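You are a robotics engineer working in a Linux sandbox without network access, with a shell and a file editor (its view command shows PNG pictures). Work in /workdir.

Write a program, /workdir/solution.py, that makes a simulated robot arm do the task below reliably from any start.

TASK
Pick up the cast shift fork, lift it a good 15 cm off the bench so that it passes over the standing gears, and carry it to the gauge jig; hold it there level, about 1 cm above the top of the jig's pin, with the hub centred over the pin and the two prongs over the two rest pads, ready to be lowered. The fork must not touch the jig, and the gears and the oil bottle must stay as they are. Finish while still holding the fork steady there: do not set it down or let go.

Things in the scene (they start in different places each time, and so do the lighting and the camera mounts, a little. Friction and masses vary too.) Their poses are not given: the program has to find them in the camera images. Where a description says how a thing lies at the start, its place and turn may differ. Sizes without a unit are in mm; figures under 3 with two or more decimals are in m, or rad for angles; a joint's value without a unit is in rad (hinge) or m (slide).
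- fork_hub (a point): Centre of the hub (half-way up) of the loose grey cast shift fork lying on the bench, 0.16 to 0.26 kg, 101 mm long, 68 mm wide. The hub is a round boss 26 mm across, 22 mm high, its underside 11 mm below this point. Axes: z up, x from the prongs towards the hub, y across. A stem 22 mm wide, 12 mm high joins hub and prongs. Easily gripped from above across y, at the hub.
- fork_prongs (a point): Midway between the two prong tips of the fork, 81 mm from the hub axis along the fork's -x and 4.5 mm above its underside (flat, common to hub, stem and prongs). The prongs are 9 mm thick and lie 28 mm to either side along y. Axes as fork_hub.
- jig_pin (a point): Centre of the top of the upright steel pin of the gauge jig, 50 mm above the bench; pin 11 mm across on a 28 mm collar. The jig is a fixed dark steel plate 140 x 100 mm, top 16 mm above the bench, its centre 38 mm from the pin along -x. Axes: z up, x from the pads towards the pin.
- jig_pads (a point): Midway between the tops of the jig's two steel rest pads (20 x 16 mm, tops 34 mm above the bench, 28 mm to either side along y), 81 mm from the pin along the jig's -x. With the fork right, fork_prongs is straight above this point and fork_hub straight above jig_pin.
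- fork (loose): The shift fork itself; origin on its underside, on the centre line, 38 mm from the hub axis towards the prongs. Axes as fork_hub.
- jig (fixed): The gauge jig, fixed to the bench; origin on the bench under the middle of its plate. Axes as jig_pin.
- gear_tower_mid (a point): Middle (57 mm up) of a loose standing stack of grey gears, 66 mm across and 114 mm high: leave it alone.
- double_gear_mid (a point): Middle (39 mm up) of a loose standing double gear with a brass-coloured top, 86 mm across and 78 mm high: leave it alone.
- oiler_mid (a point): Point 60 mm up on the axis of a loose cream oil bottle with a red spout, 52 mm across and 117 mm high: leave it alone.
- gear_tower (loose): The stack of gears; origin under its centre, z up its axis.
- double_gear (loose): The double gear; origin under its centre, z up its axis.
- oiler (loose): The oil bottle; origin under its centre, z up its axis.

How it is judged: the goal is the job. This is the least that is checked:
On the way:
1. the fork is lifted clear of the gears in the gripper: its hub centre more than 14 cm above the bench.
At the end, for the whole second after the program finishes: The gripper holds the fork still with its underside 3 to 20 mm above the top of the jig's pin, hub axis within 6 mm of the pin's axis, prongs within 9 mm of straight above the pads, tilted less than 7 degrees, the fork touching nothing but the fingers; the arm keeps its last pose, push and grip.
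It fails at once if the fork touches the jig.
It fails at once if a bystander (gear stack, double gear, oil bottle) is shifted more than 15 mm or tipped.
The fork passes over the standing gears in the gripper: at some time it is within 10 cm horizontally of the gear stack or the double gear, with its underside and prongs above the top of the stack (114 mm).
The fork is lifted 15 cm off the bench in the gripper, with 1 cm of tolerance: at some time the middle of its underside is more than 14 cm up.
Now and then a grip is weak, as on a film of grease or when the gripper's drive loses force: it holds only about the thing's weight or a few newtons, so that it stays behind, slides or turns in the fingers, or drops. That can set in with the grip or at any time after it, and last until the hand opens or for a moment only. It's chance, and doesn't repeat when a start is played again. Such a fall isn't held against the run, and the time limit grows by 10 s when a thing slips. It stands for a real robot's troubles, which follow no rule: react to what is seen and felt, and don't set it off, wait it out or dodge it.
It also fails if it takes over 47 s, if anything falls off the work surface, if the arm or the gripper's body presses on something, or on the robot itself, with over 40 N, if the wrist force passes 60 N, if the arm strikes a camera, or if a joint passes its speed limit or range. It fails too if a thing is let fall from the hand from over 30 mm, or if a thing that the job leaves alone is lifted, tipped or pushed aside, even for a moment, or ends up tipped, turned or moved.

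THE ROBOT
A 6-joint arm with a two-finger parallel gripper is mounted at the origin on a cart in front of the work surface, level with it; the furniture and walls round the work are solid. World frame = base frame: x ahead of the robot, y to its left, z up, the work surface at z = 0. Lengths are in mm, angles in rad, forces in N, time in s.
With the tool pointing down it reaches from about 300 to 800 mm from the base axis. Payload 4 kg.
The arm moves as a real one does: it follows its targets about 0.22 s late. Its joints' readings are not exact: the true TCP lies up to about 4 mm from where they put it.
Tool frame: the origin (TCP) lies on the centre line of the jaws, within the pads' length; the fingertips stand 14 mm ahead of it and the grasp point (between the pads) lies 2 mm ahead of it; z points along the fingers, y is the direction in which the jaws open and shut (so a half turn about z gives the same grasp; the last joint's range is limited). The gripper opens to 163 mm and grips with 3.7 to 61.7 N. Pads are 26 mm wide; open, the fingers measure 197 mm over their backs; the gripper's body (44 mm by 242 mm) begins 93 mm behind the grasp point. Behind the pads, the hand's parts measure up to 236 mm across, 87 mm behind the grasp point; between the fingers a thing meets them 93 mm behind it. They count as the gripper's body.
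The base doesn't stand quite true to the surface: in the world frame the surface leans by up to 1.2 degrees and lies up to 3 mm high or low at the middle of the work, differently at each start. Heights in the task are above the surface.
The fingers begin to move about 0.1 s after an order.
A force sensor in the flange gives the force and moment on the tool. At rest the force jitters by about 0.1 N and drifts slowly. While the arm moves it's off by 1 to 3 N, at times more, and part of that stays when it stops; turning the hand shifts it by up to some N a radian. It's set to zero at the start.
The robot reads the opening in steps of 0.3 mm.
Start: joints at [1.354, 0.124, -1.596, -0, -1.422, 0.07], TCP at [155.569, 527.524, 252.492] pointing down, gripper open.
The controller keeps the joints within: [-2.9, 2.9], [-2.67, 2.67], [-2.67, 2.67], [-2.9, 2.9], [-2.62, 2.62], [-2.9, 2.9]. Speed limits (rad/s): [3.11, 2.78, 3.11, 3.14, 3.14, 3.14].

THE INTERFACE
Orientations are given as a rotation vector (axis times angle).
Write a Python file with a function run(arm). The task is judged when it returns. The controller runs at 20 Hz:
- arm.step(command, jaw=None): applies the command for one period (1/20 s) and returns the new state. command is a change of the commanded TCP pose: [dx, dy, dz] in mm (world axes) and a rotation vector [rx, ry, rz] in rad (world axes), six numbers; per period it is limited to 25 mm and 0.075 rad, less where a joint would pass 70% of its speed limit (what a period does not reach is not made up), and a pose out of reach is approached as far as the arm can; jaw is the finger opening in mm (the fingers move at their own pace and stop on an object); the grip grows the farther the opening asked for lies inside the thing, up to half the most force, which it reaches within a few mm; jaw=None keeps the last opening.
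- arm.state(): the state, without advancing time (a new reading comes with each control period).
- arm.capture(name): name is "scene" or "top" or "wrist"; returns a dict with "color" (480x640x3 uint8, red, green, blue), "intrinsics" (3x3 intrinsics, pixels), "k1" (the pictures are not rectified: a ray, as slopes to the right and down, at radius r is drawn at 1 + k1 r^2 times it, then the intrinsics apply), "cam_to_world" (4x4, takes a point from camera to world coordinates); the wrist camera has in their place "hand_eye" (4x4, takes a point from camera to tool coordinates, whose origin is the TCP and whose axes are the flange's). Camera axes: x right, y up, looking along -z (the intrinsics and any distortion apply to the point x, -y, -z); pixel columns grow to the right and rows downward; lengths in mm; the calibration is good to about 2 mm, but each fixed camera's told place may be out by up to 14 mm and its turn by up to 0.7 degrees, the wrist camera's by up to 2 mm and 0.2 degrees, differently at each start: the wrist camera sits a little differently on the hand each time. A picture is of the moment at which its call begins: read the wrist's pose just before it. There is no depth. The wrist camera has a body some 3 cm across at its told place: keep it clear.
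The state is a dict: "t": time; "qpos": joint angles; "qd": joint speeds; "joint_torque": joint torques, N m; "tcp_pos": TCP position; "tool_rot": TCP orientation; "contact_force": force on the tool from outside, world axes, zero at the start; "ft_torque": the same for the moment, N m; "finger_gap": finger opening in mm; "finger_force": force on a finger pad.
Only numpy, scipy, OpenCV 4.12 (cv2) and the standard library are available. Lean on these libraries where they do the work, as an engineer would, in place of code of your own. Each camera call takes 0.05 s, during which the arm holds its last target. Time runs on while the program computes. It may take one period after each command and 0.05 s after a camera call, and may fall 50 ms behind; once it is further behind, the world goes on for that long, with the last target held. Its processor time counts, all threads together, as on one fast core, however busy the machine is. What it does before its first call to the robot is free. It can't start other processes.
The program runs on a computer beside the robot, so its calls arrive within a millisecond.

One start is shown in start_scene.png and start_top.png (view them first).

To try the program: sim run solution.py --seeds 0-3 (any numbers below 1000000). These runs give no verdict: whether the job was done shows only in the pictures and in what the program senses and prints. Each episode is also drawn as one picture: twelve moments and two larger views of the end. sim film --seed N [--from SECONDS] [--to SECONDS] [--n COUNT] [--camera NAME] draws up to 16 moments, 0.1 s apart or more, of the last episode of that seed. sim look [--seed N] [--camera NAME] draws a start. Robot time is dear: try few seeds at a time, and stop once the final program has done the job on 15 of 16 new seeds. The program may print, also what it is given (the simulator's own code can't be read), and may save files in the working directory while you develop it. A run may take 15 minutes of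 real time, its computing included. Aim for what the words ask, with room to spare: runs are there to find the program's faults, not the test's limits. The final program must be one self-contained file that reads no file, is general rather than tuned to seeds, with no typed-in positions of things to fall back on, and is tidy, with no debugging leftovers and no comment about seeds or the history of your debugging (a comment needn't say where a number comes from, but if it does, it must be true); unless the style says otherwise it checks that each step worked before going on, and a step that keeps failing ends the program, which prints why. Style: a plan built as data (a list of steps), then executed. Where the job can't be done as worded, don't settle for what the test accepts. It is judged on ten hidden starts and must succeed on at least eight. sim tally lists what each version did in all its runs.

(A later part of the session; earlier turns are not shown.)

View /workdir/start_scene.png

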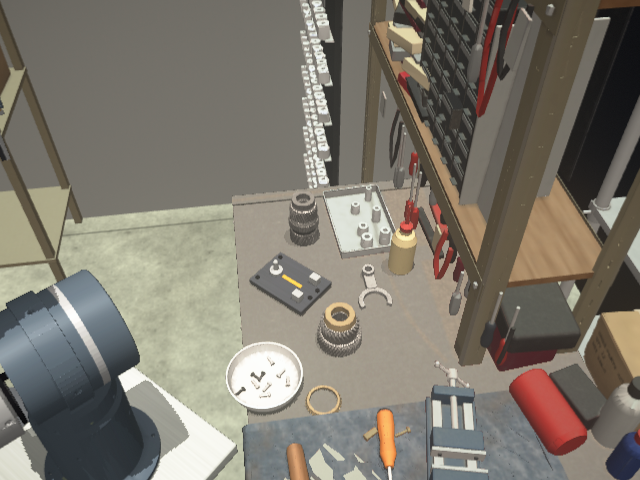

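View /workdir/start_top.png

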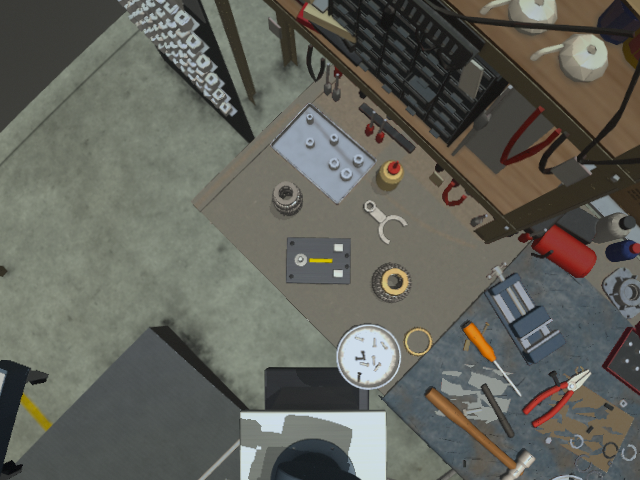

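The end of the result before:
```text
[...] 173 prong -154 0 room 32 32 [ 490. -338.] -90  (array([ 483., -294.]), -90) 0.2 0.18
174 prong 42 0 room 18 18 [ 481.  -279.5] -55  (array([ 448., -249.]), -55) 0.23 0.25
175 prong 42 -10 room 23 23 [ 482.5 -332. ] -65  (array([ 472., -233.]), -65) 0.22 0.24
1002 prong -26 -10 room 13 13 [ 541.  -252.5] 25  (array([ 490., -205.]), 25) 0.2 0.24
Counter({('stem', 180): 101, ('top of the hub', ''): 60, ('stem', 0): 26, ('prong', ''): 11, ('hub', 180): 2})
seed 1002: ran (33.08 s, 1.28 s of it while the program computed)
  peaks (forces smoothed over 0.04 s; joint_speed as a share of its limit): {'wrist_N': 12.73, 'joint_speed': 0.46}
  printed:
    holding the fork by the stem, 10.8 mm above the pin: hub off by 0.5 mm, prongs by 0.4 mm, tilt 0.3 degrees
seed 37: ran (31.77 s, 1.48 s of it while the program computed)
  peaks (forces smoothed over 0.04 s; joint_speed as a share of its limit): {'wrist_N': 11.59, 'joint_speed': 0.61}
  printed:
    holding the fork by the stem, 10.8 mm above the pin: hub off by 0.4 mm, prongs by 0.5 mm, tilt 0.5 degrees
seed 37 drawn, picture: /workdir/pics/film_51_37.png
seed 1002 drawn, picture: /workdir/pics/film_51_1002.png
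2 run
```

```bash
cd /workdir; md5sum solution.py; sim run solution.py --seeds 3000-3007 | tee r1.txt | grep -v drawn
```

```text
8d87d95c5b4ddb5f1fc904666d534806  solution.py
seed 3000: ran (19.84 s, 0.84 s of it while the program computed)
  peaks (forces smoothed over 0.04 s; joint_speed as a share of its limit): {'wrist_N': 2.53, 'joint_speed': 0.43}
  printed:
    holding the fork by the stem, 10.7 mm above the pin: hub off by 0.4 mm, prongs by 0.2 mm, tilt 0.1 degrees
seed 3001: ran (20.64 s, 0.89 s of it while the program computed)
  peaks (forces smoothed over 0.04 s; joint_speed as a share of its limit): {'wrist_N': 9.47, 'joint_speed': 0.34}
  printed:
    holding the fork by the stem, 10.7 mm above the pin: hub off by 0.2 mm, prongs by 0.3 mm, tilt 0.3 degrees
seed 3002: ran (21.13 s, 0.83 s of it while the program computed)
  peaks (forces smoothed over 0.04 s; joint_speed as a share of its limit): {'wrist_N': 2.43, 'joint_speed': 0.43}
  printed:
    holding the fork by the stem, 10.6 mm above the pin: hub off by 0.0 mm, prongs by 0.3 mm, tilt 0.8 degrees
seed 3003: ran (21.47 s, 1.07 s of it while the program computed)
  peaks (forces smoothed over 0.04 s; joint_speed as a share of its limit): {'wrist_N': 3.22, 'joint_speed': 0.42}
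  printed:
    holding the fork by the stem, 10.8 mm above the pin: hub off by 0.6 mm, prongs by 0.3 mm, tilt 1.1 degrees
seed 3004: ran (20.17 s, 0.87 s of it while the program computed)
  peaks (forces smoothed over 0.04 s; joint_speed as a share of its limit): {'wrist_N': 2.65, 'joint_speed': 0.39}
  printed:
    holding the fork by the stem, 10.6 mm above the pin: hub off by 0.4 mm, prongs by 0.4 mm, tilt 0.0 degrees
seed 3005: ran (54.4 s, 1.55 s of it while the program computed)
  peaks (forces smoothed over 0.04 s; joint_speed as a share of its limit): {'wrist_N': 14.22, 'joint_speed': 0.54}
  printed:
    20.1 s: change_grip failed: the grip gave way
    holding the fork by the stem, 10.7 mm above the pin: hub off by 0.8 mm, prongs by 0.8 mm, tilt 0.2 degrees
seed 3006: ran (20.04 s, 0.74 s of it while the program computed)
  peaks (forces smoothed over 0.04 s; joint_speed as a share of its limit): {'wrist_N': 3.27, 'joint_speed': 0.69}
  printed:
    holding the fork by the stem, 11.6 mm above the pin: hub off by 0.7 mm, prongs by 0.7 mm, tilt 1.0 degrees
seed 3007: ran (19.72 s, 0.92 s of it while the program computed)
  peaks (forces smoothed over 0.04 s; joint_speed as a share of its limit): {'wrist_N': 6.97, 'joint_speed': 0.41}
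  printed:
    holding the fork by the stem, 10.4 mm above the pin: hub off by 0.4 mm, prongs by 0.2 mm, tilt 0.4 degrees
8 run
```

```bash
cd /workdir; cp $(grep -o '/workdir.*3005.png' r1.txt) m2.png; sim run solution.py --seeds 3008-3015 | tee r2.txt | grep -v drawn; python3 -c "
import cv2,numpy as np,re
F=re.findall('/workdir.*png',open('r1.txt').read()+open('r2.txt').read())
I=[cv2.putText(cv2.resize(cv2.imread(f)[675:,:600],(480,360)),f[-8:-4],(5,45),0,.8,(0,255,255),2) for f in F]
cv2.imwrite('m.png',np.vstack([np.hstack(I[i:i+4]) for i in range(0,16,4)]))"
```

View /workdir/m.png

View /workdir/m2.png

```text
seed 3008: ran (19.18 s, 0.73 s of it while the program computed)
  peaks (forces smoothed over 0.04 s; joint_speed as a share of its limit): {'wrist_N': 2.71, 'joint_speed': 0.36}
  printed:
    holding the fork by the top of the hub, 9.9 mm above the pin: hub off by 0.4 mm, prongs by 0.4 mm, tilt 0.0 degrees
seed 3009: ran (19.65 s, 0.95 s of it while the program computed)
  peaks (forces smoothed over 0.04 s; joint_speed as a share of its limit): {'wrist_N': 14.22, 'joint_speed': 0.31}
  printed:
    holding the fork by the top of the hub, 9.9 mm above the pin: hub off by 0.5 mm, prongs by 0.4 mm, tilt 0.5 degrees
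seed 3010: ran (20.02 s, 1.02 s of it while the program computed)
  peaks (forces smoothed over 0.04 s; joint_speed as a share of its limit): {'wrist_N': 3.33, 'joint_speed': 0.44}
  printed:
    holding the fork by the stem, 10.3 mm above the pin: hub off by 0.2 mm, prongs by 0.2 mm, tilt 0.4 degrees
seed 3011: ran (21.07 s, 0.97 s of it while the program computed)
  peaks (forces smoothed over 0.04 s; joint_speed as a share of its limit): {'wrist_N': 6.34, 'joint_speed': 0.37}
  printed:
    holding the fork by the top of the hub, 10.8 mm above the pin: hub off by 0.5 mm, prongs by 0.6 mm, tilt 0.1 degrees
seed 3012: ran (38.48 s, 1.07 s of it while the program computed)
  peaks (forces smoothed over 0.04 s; joint_speed as a share of its limit): {'wrist_N': 6.63, 'joint_speed': 0.49}
  printed:
    holding the fork by the stem, 10.2 mm above the pin: hub off by 0.9 mm, prongs by 0.9 mm, tilt 0.2 degrees
seed 3013: ran (18.74 s, 0.79 s of it while the program computed)
  peaks (forces smoothed over 0.04 s; joint_speed as a share of its limit): {'wrist_N': 16.26, 'joint_speed': 0.35}
  printed:
    holding the fork by the top of the hub, 10.6 mm above the pin: hub off by 0.6 mm, prongs by 0.1 mm, tilt 0.7 degrees
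seed 3014: ran (32.67 s, 1.27 s of it while the program computed)
  peaks (forces smoothed over 0.04 s; joint_speed as a share of its limit): {'wrist_N': 14.04, 'joint_speed': 0.49}
  printed:
    holding the fork by the stem, 9.4 mm above the pin: hub off by 1.0 mm, prongs by 0.4 mm, tilt 0.4 degrees
seed 3015: ran (19.19 s, 0.79 s of it while the program computed)
  peaks (forces smoothed over 0.04 s; joint_speed as a share of its limit): {'wrist_N': 2.41, 'joint_speed': 0.37}
  printed:
    holding the fork by the stem, 10.5 mm above the pin: hub off by 0.4 mm, prongs by 0.4 mm, tilt 0.4 degrees
8 run
```

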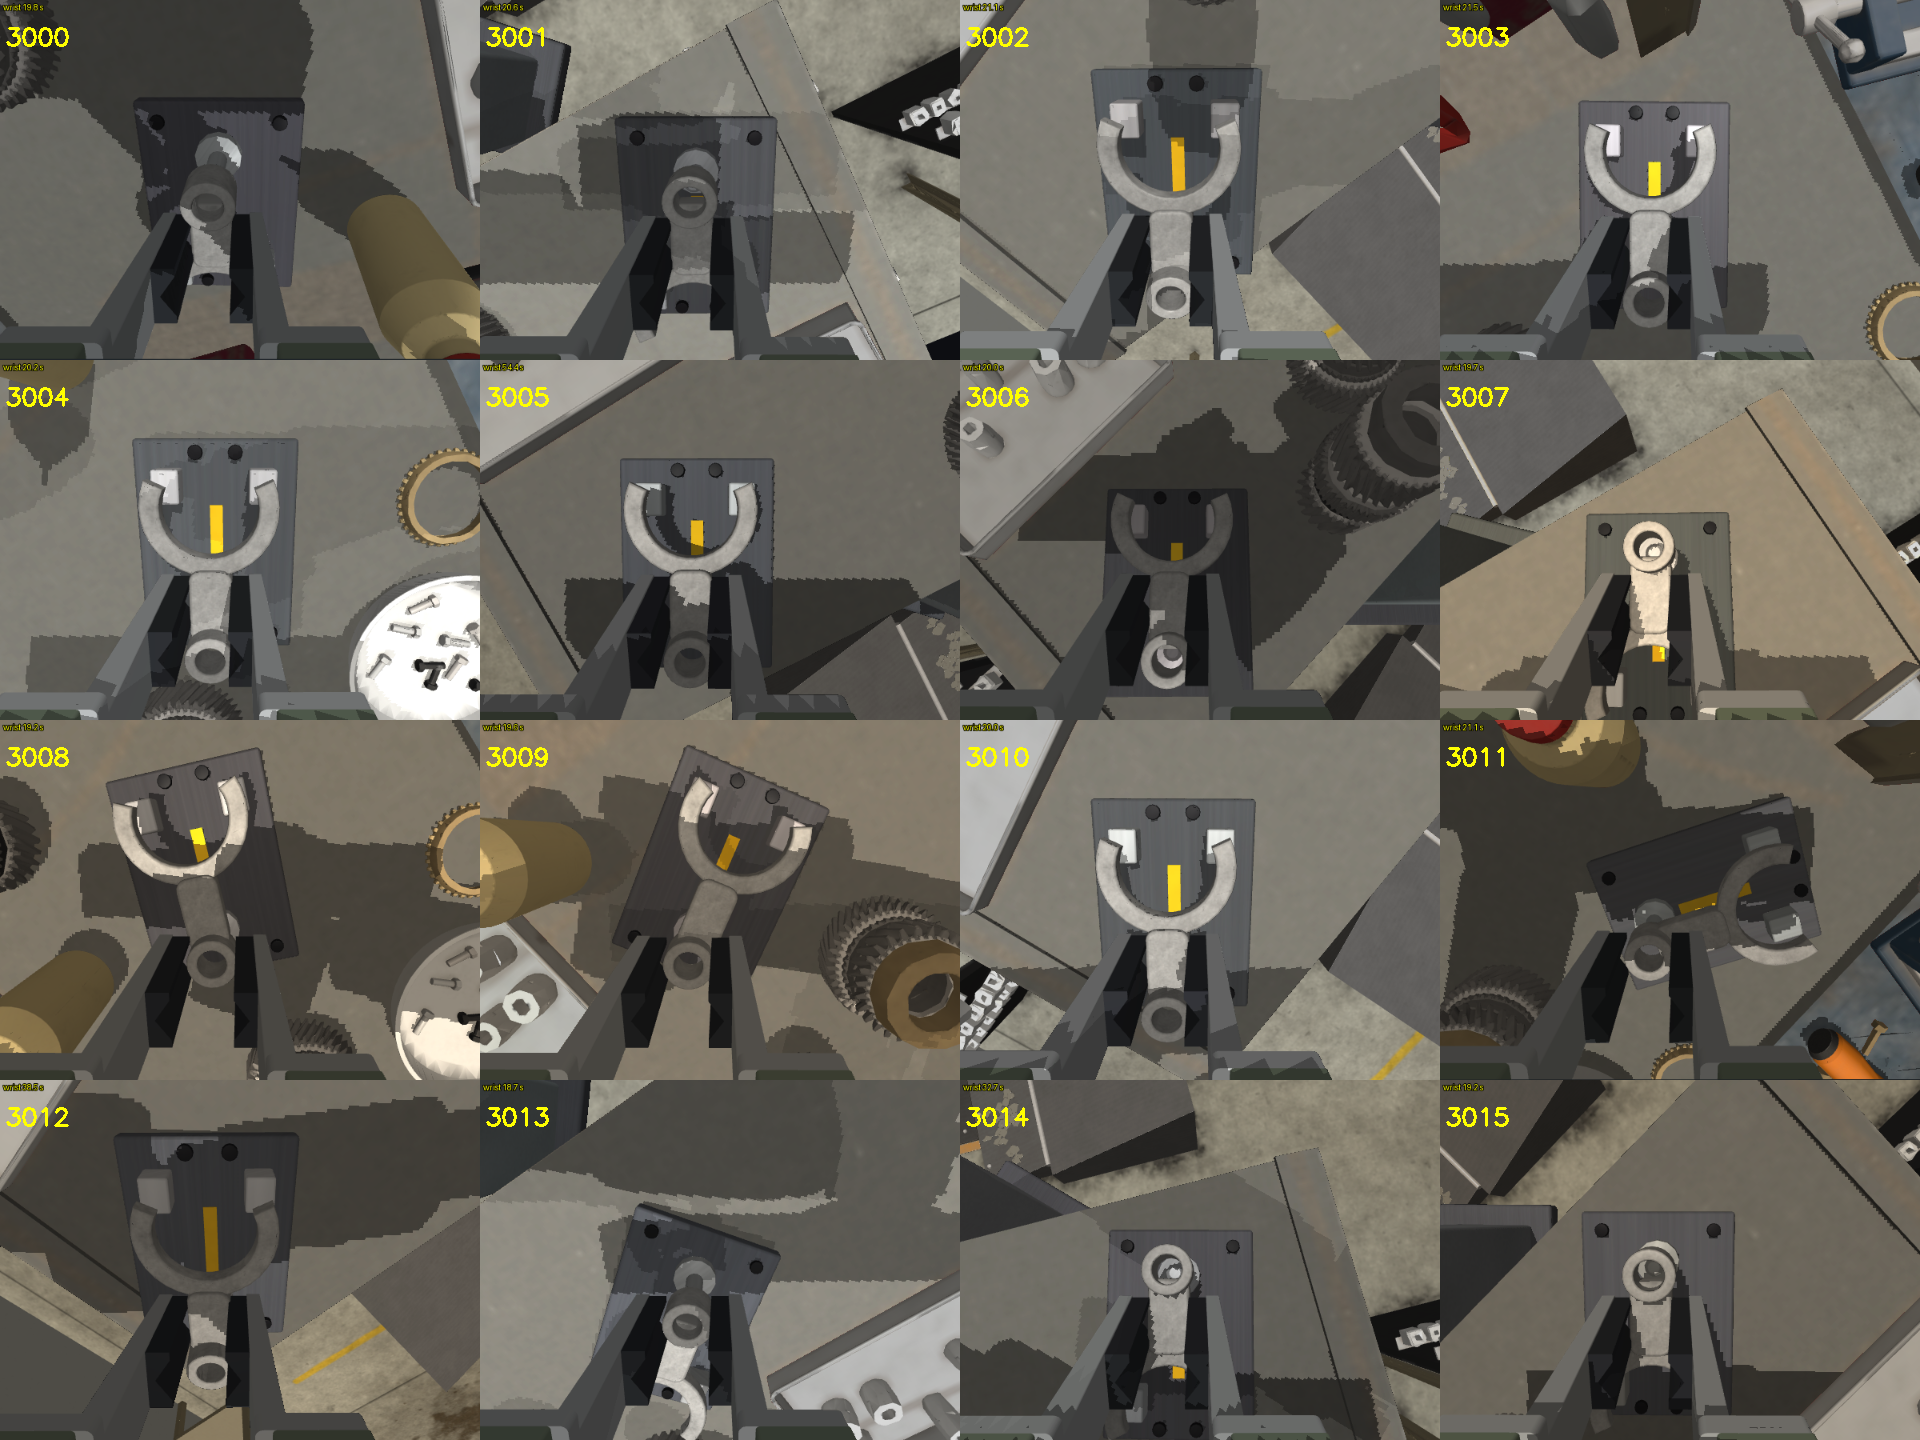

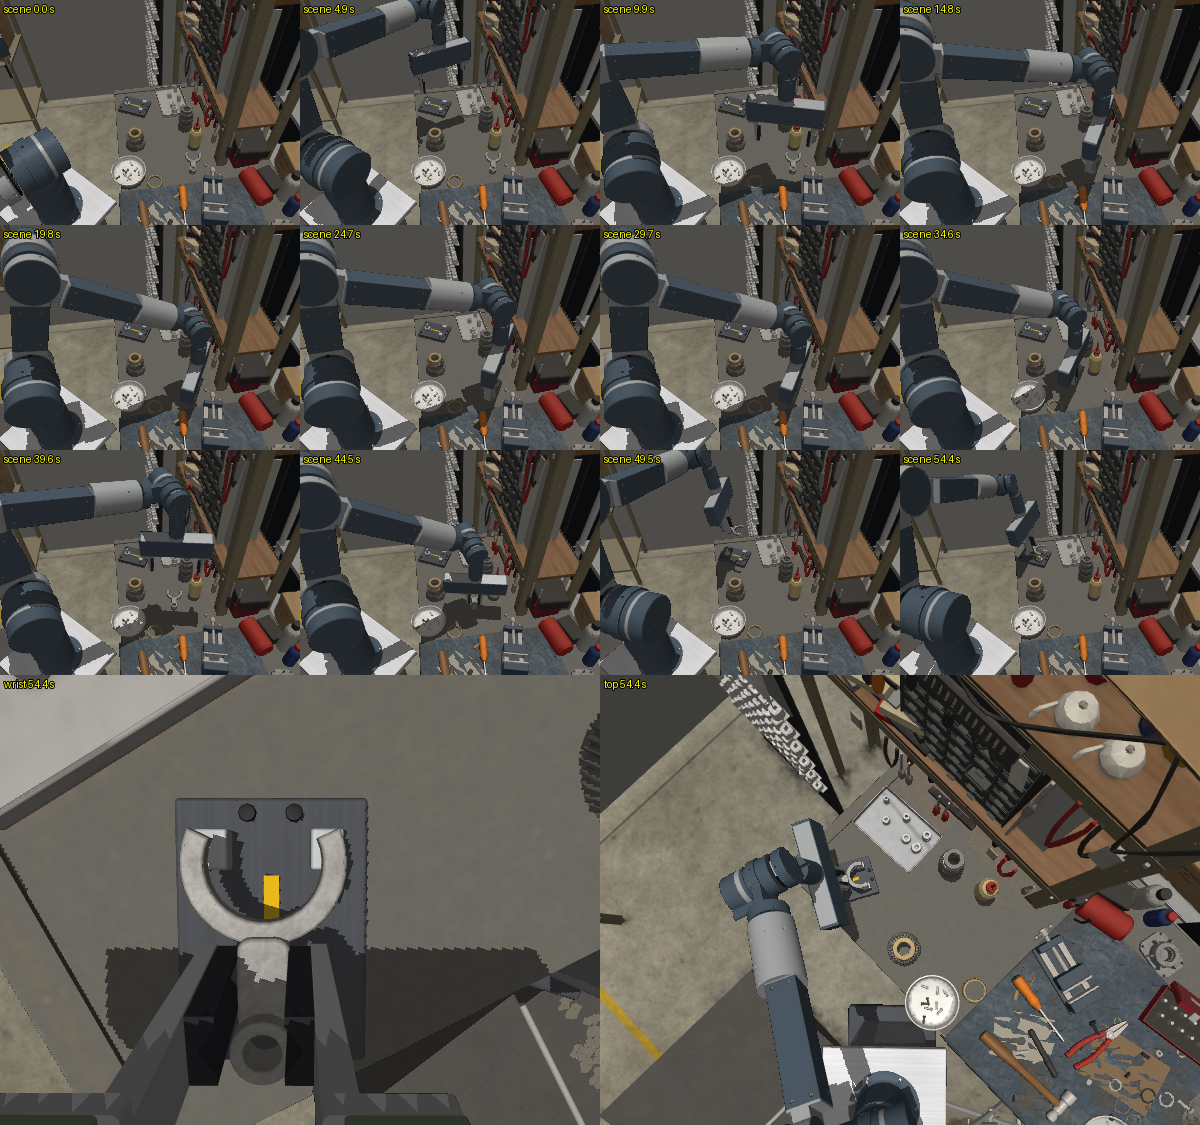

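```bash
cd /workdir; python3 -c "
import cv2,numpy as np,re
F=re.findall('/workdir.*png',open('r1.txt').read()+open('r2.txt').read());T=[]
for f in F:
    m=cv2.imread(f);a=m[:225,:300][85:180,105:225];b=m[450:675,900:][85:180,105:225]
    T.append(cv2.putText(cv2.resize(np.hstack([a,b,cv2.convertScaleAbs(cv2.absdiff(a,b),alpha=4)]),None,fx=2.6,fy=2.6,interpolation=cv2.INTER_CUBIC),f[-8:-4],(5,20),0,.6,(0,255,255),2))
cv2.imwrite('m.png',np.vstack([np.hstack(T[i:i+2]) for i in range(0,16,2)]))"; md5sum solution.py; grep -niE 'seed|debug|open\(|pickle' solution.py; sim tally solution.py | tail -15
```

View /workdir/m.png

```text
8d87d95c5b4ddb5f1fc904666d534806  solution.py
versions 1-4: 9 runs
version 5, exp.py: 1 runs, on seeds 2; peak wrist force 60 N, highest fall 0 mm, largest shift of a thing to be left alone 0 mm
version 6, exp.py: 1 runs, on seeds 2; peak wrist force 8 N, highest fall 0 mm, largest shift of a thing to be left alone 0 mm
version 7, dbg.py: 4 runs, on seeds 12,37,85,117; peak wrist force 32 N, highest fall 1 mm, largest shift of a thing to be left alone 12 mm
version 8, dbg.py: 4 runs, on seeds 5,12,37,85; peak wrist force 40 N, highest fall 1 mm, largest shift of a thing to be left alone 0 mm
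version 9, dbg.py: 1 runs, on seeds 12; peak wrist force 18 N, highest fall 0 mm, largest shift of a thing to be left alone 0 mm
version 10, drop.py: 3 runs, on seeds 3,20,23; peak wrist force 3 N, highest fall 80 mm, largest shift of a thing to be left alone 3 mm
version 11, dbg.py: 6 runs, on seeds 200-205; peak wrist force 7 N, highest fall 0 mm, largest shift of a thing to be left alone 0 mm
version 12, solution.py: 8 runs, on seeds 1000-1007; peak wrist force 10 N, highest fall 0 mm, largest shift of a thing to be left alone 0 mm
version 13, dbg.py: 2 runs, on seeds 103,173; peak wrist force 3 N, highest fall 2 mm, largest shift of a thing to be left alone 0 mm
version 14, solution.py: 9 runs, on seeds 1002,2000-2007; peak wrist force 11 N, highest fall 0 mm, largest shift of a thing to be left alone 0 mm
version 15, solution.py: 1 runs, on seeds 1002; peak wrist force 19 N, highest fall 0 mm, largest shift of a thing to be left alone 0 mm
version 16, solution.py as it stands: 18 runs, on seeds 37,1002,3000-3015; peak wrist force 16 N, highest fall 1 mm, largest shift of a thing to be left alone 0 mm
```

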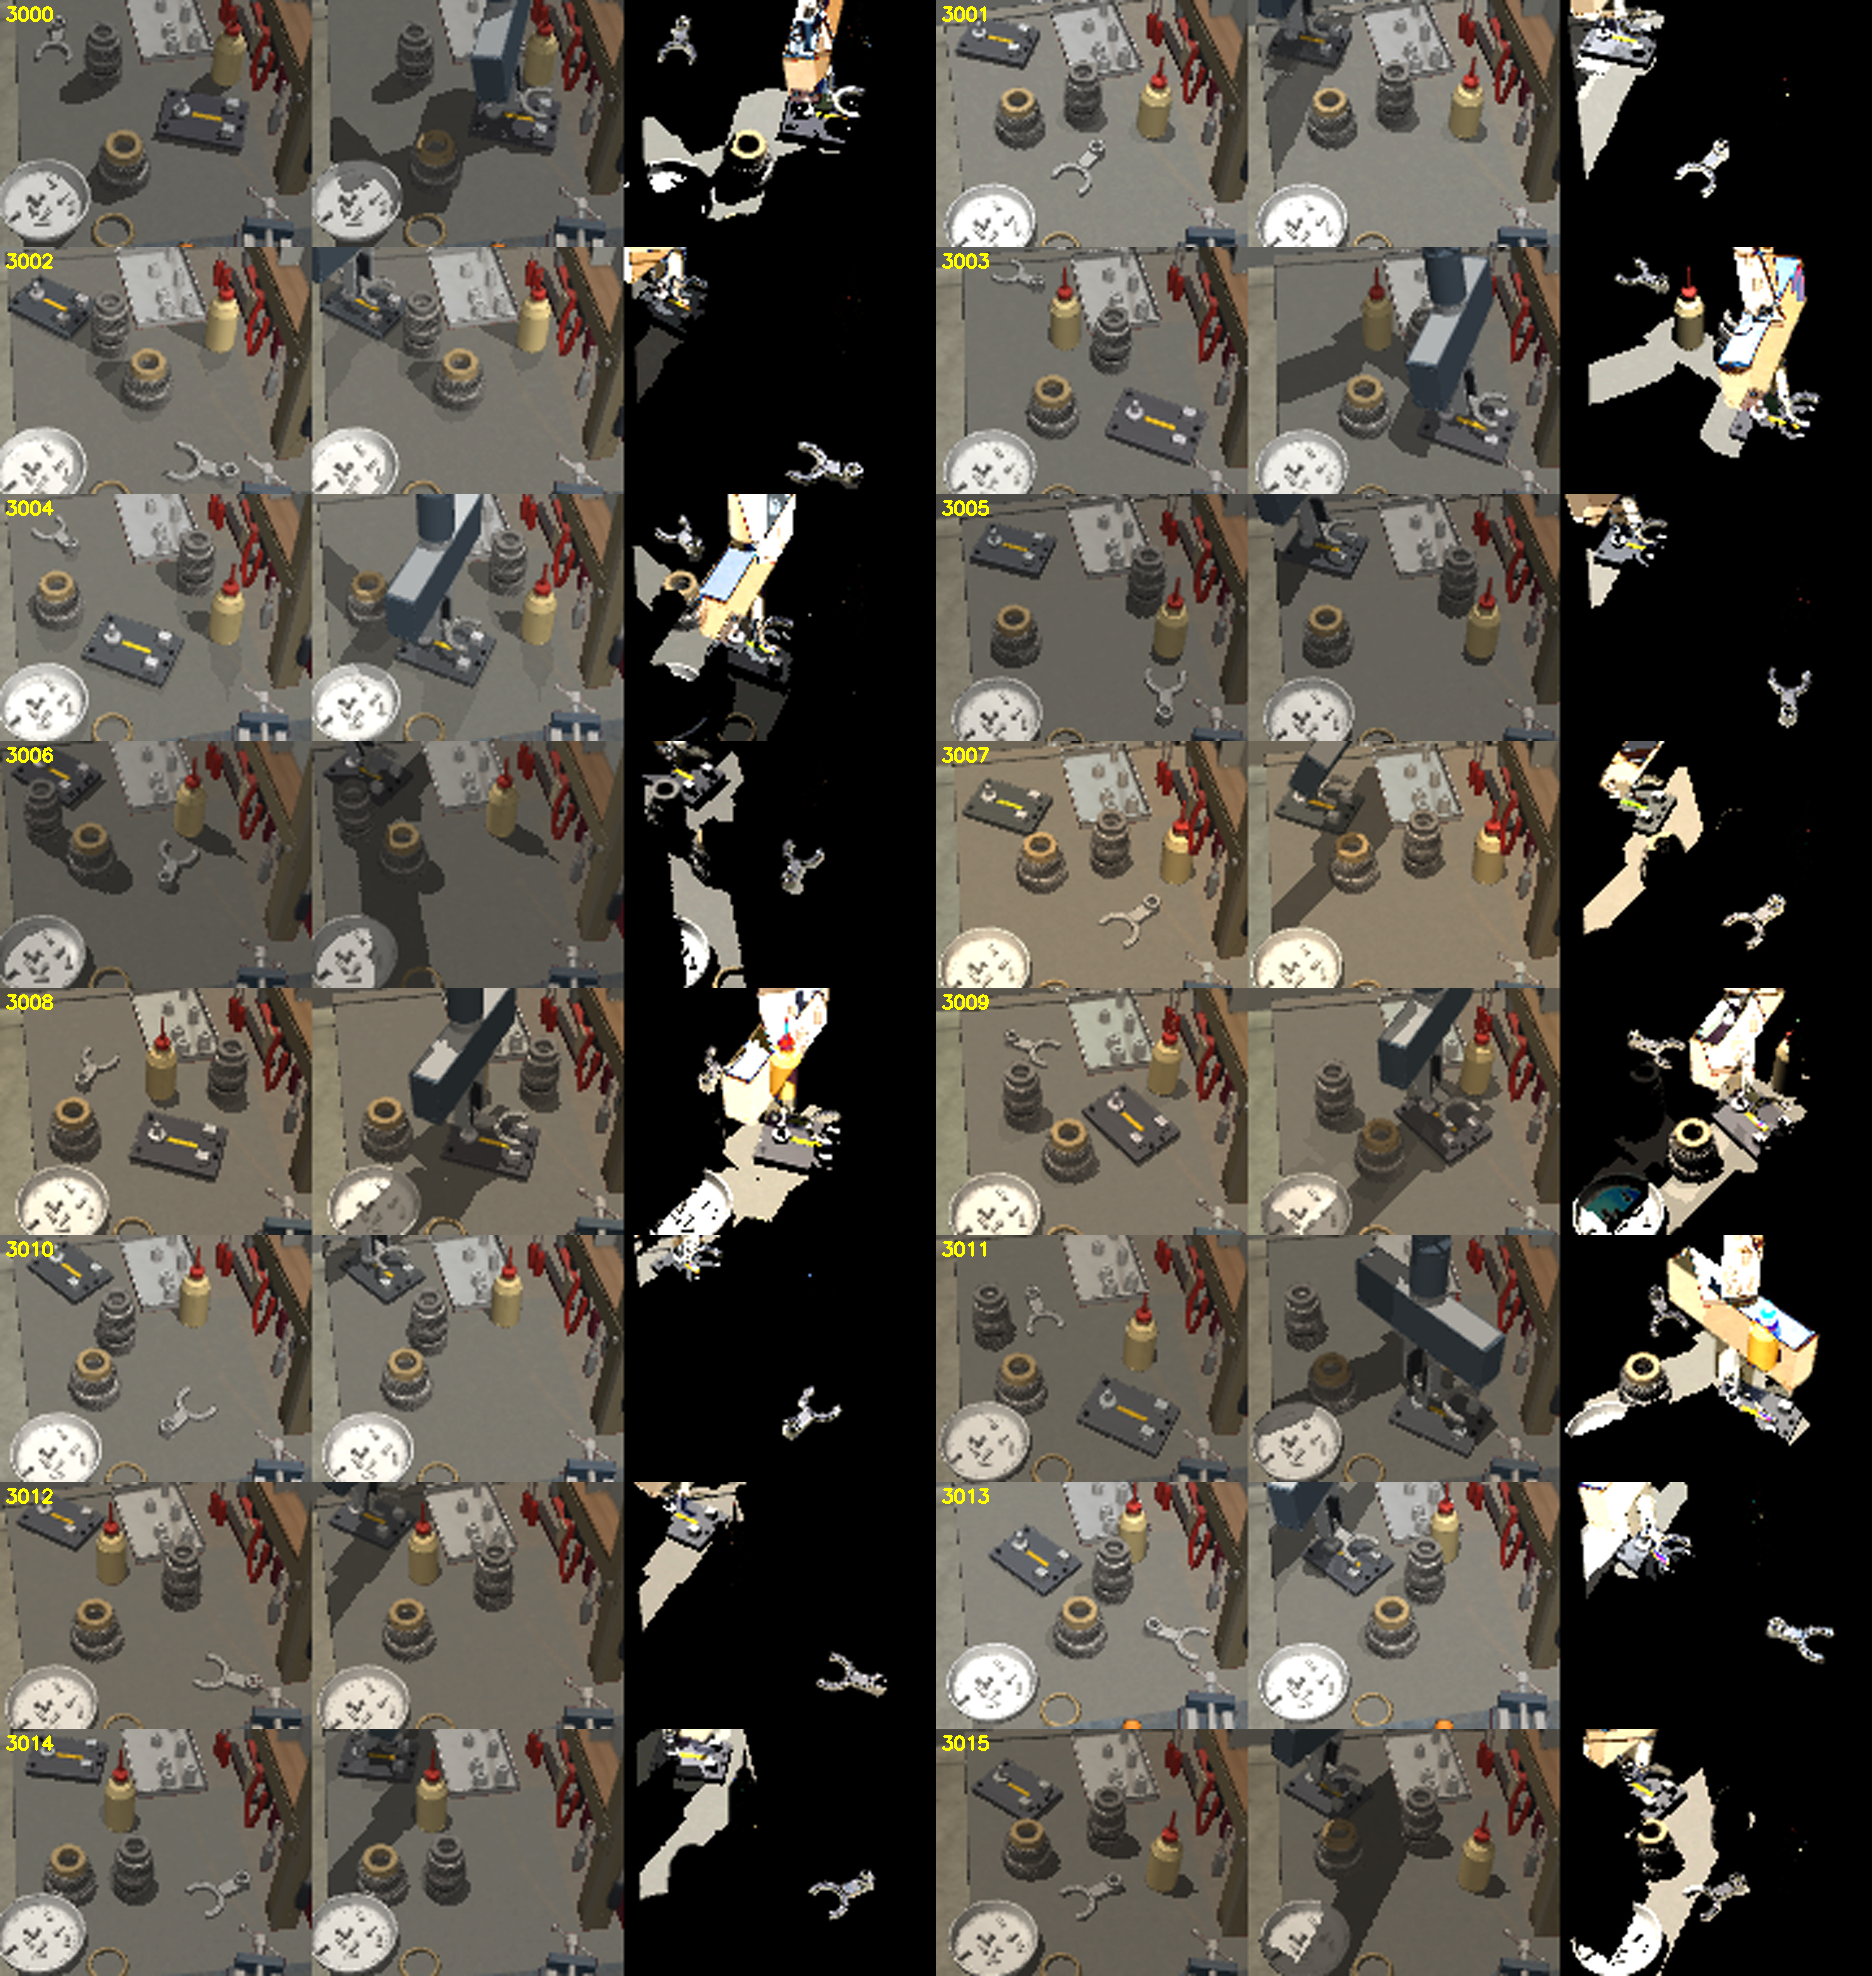

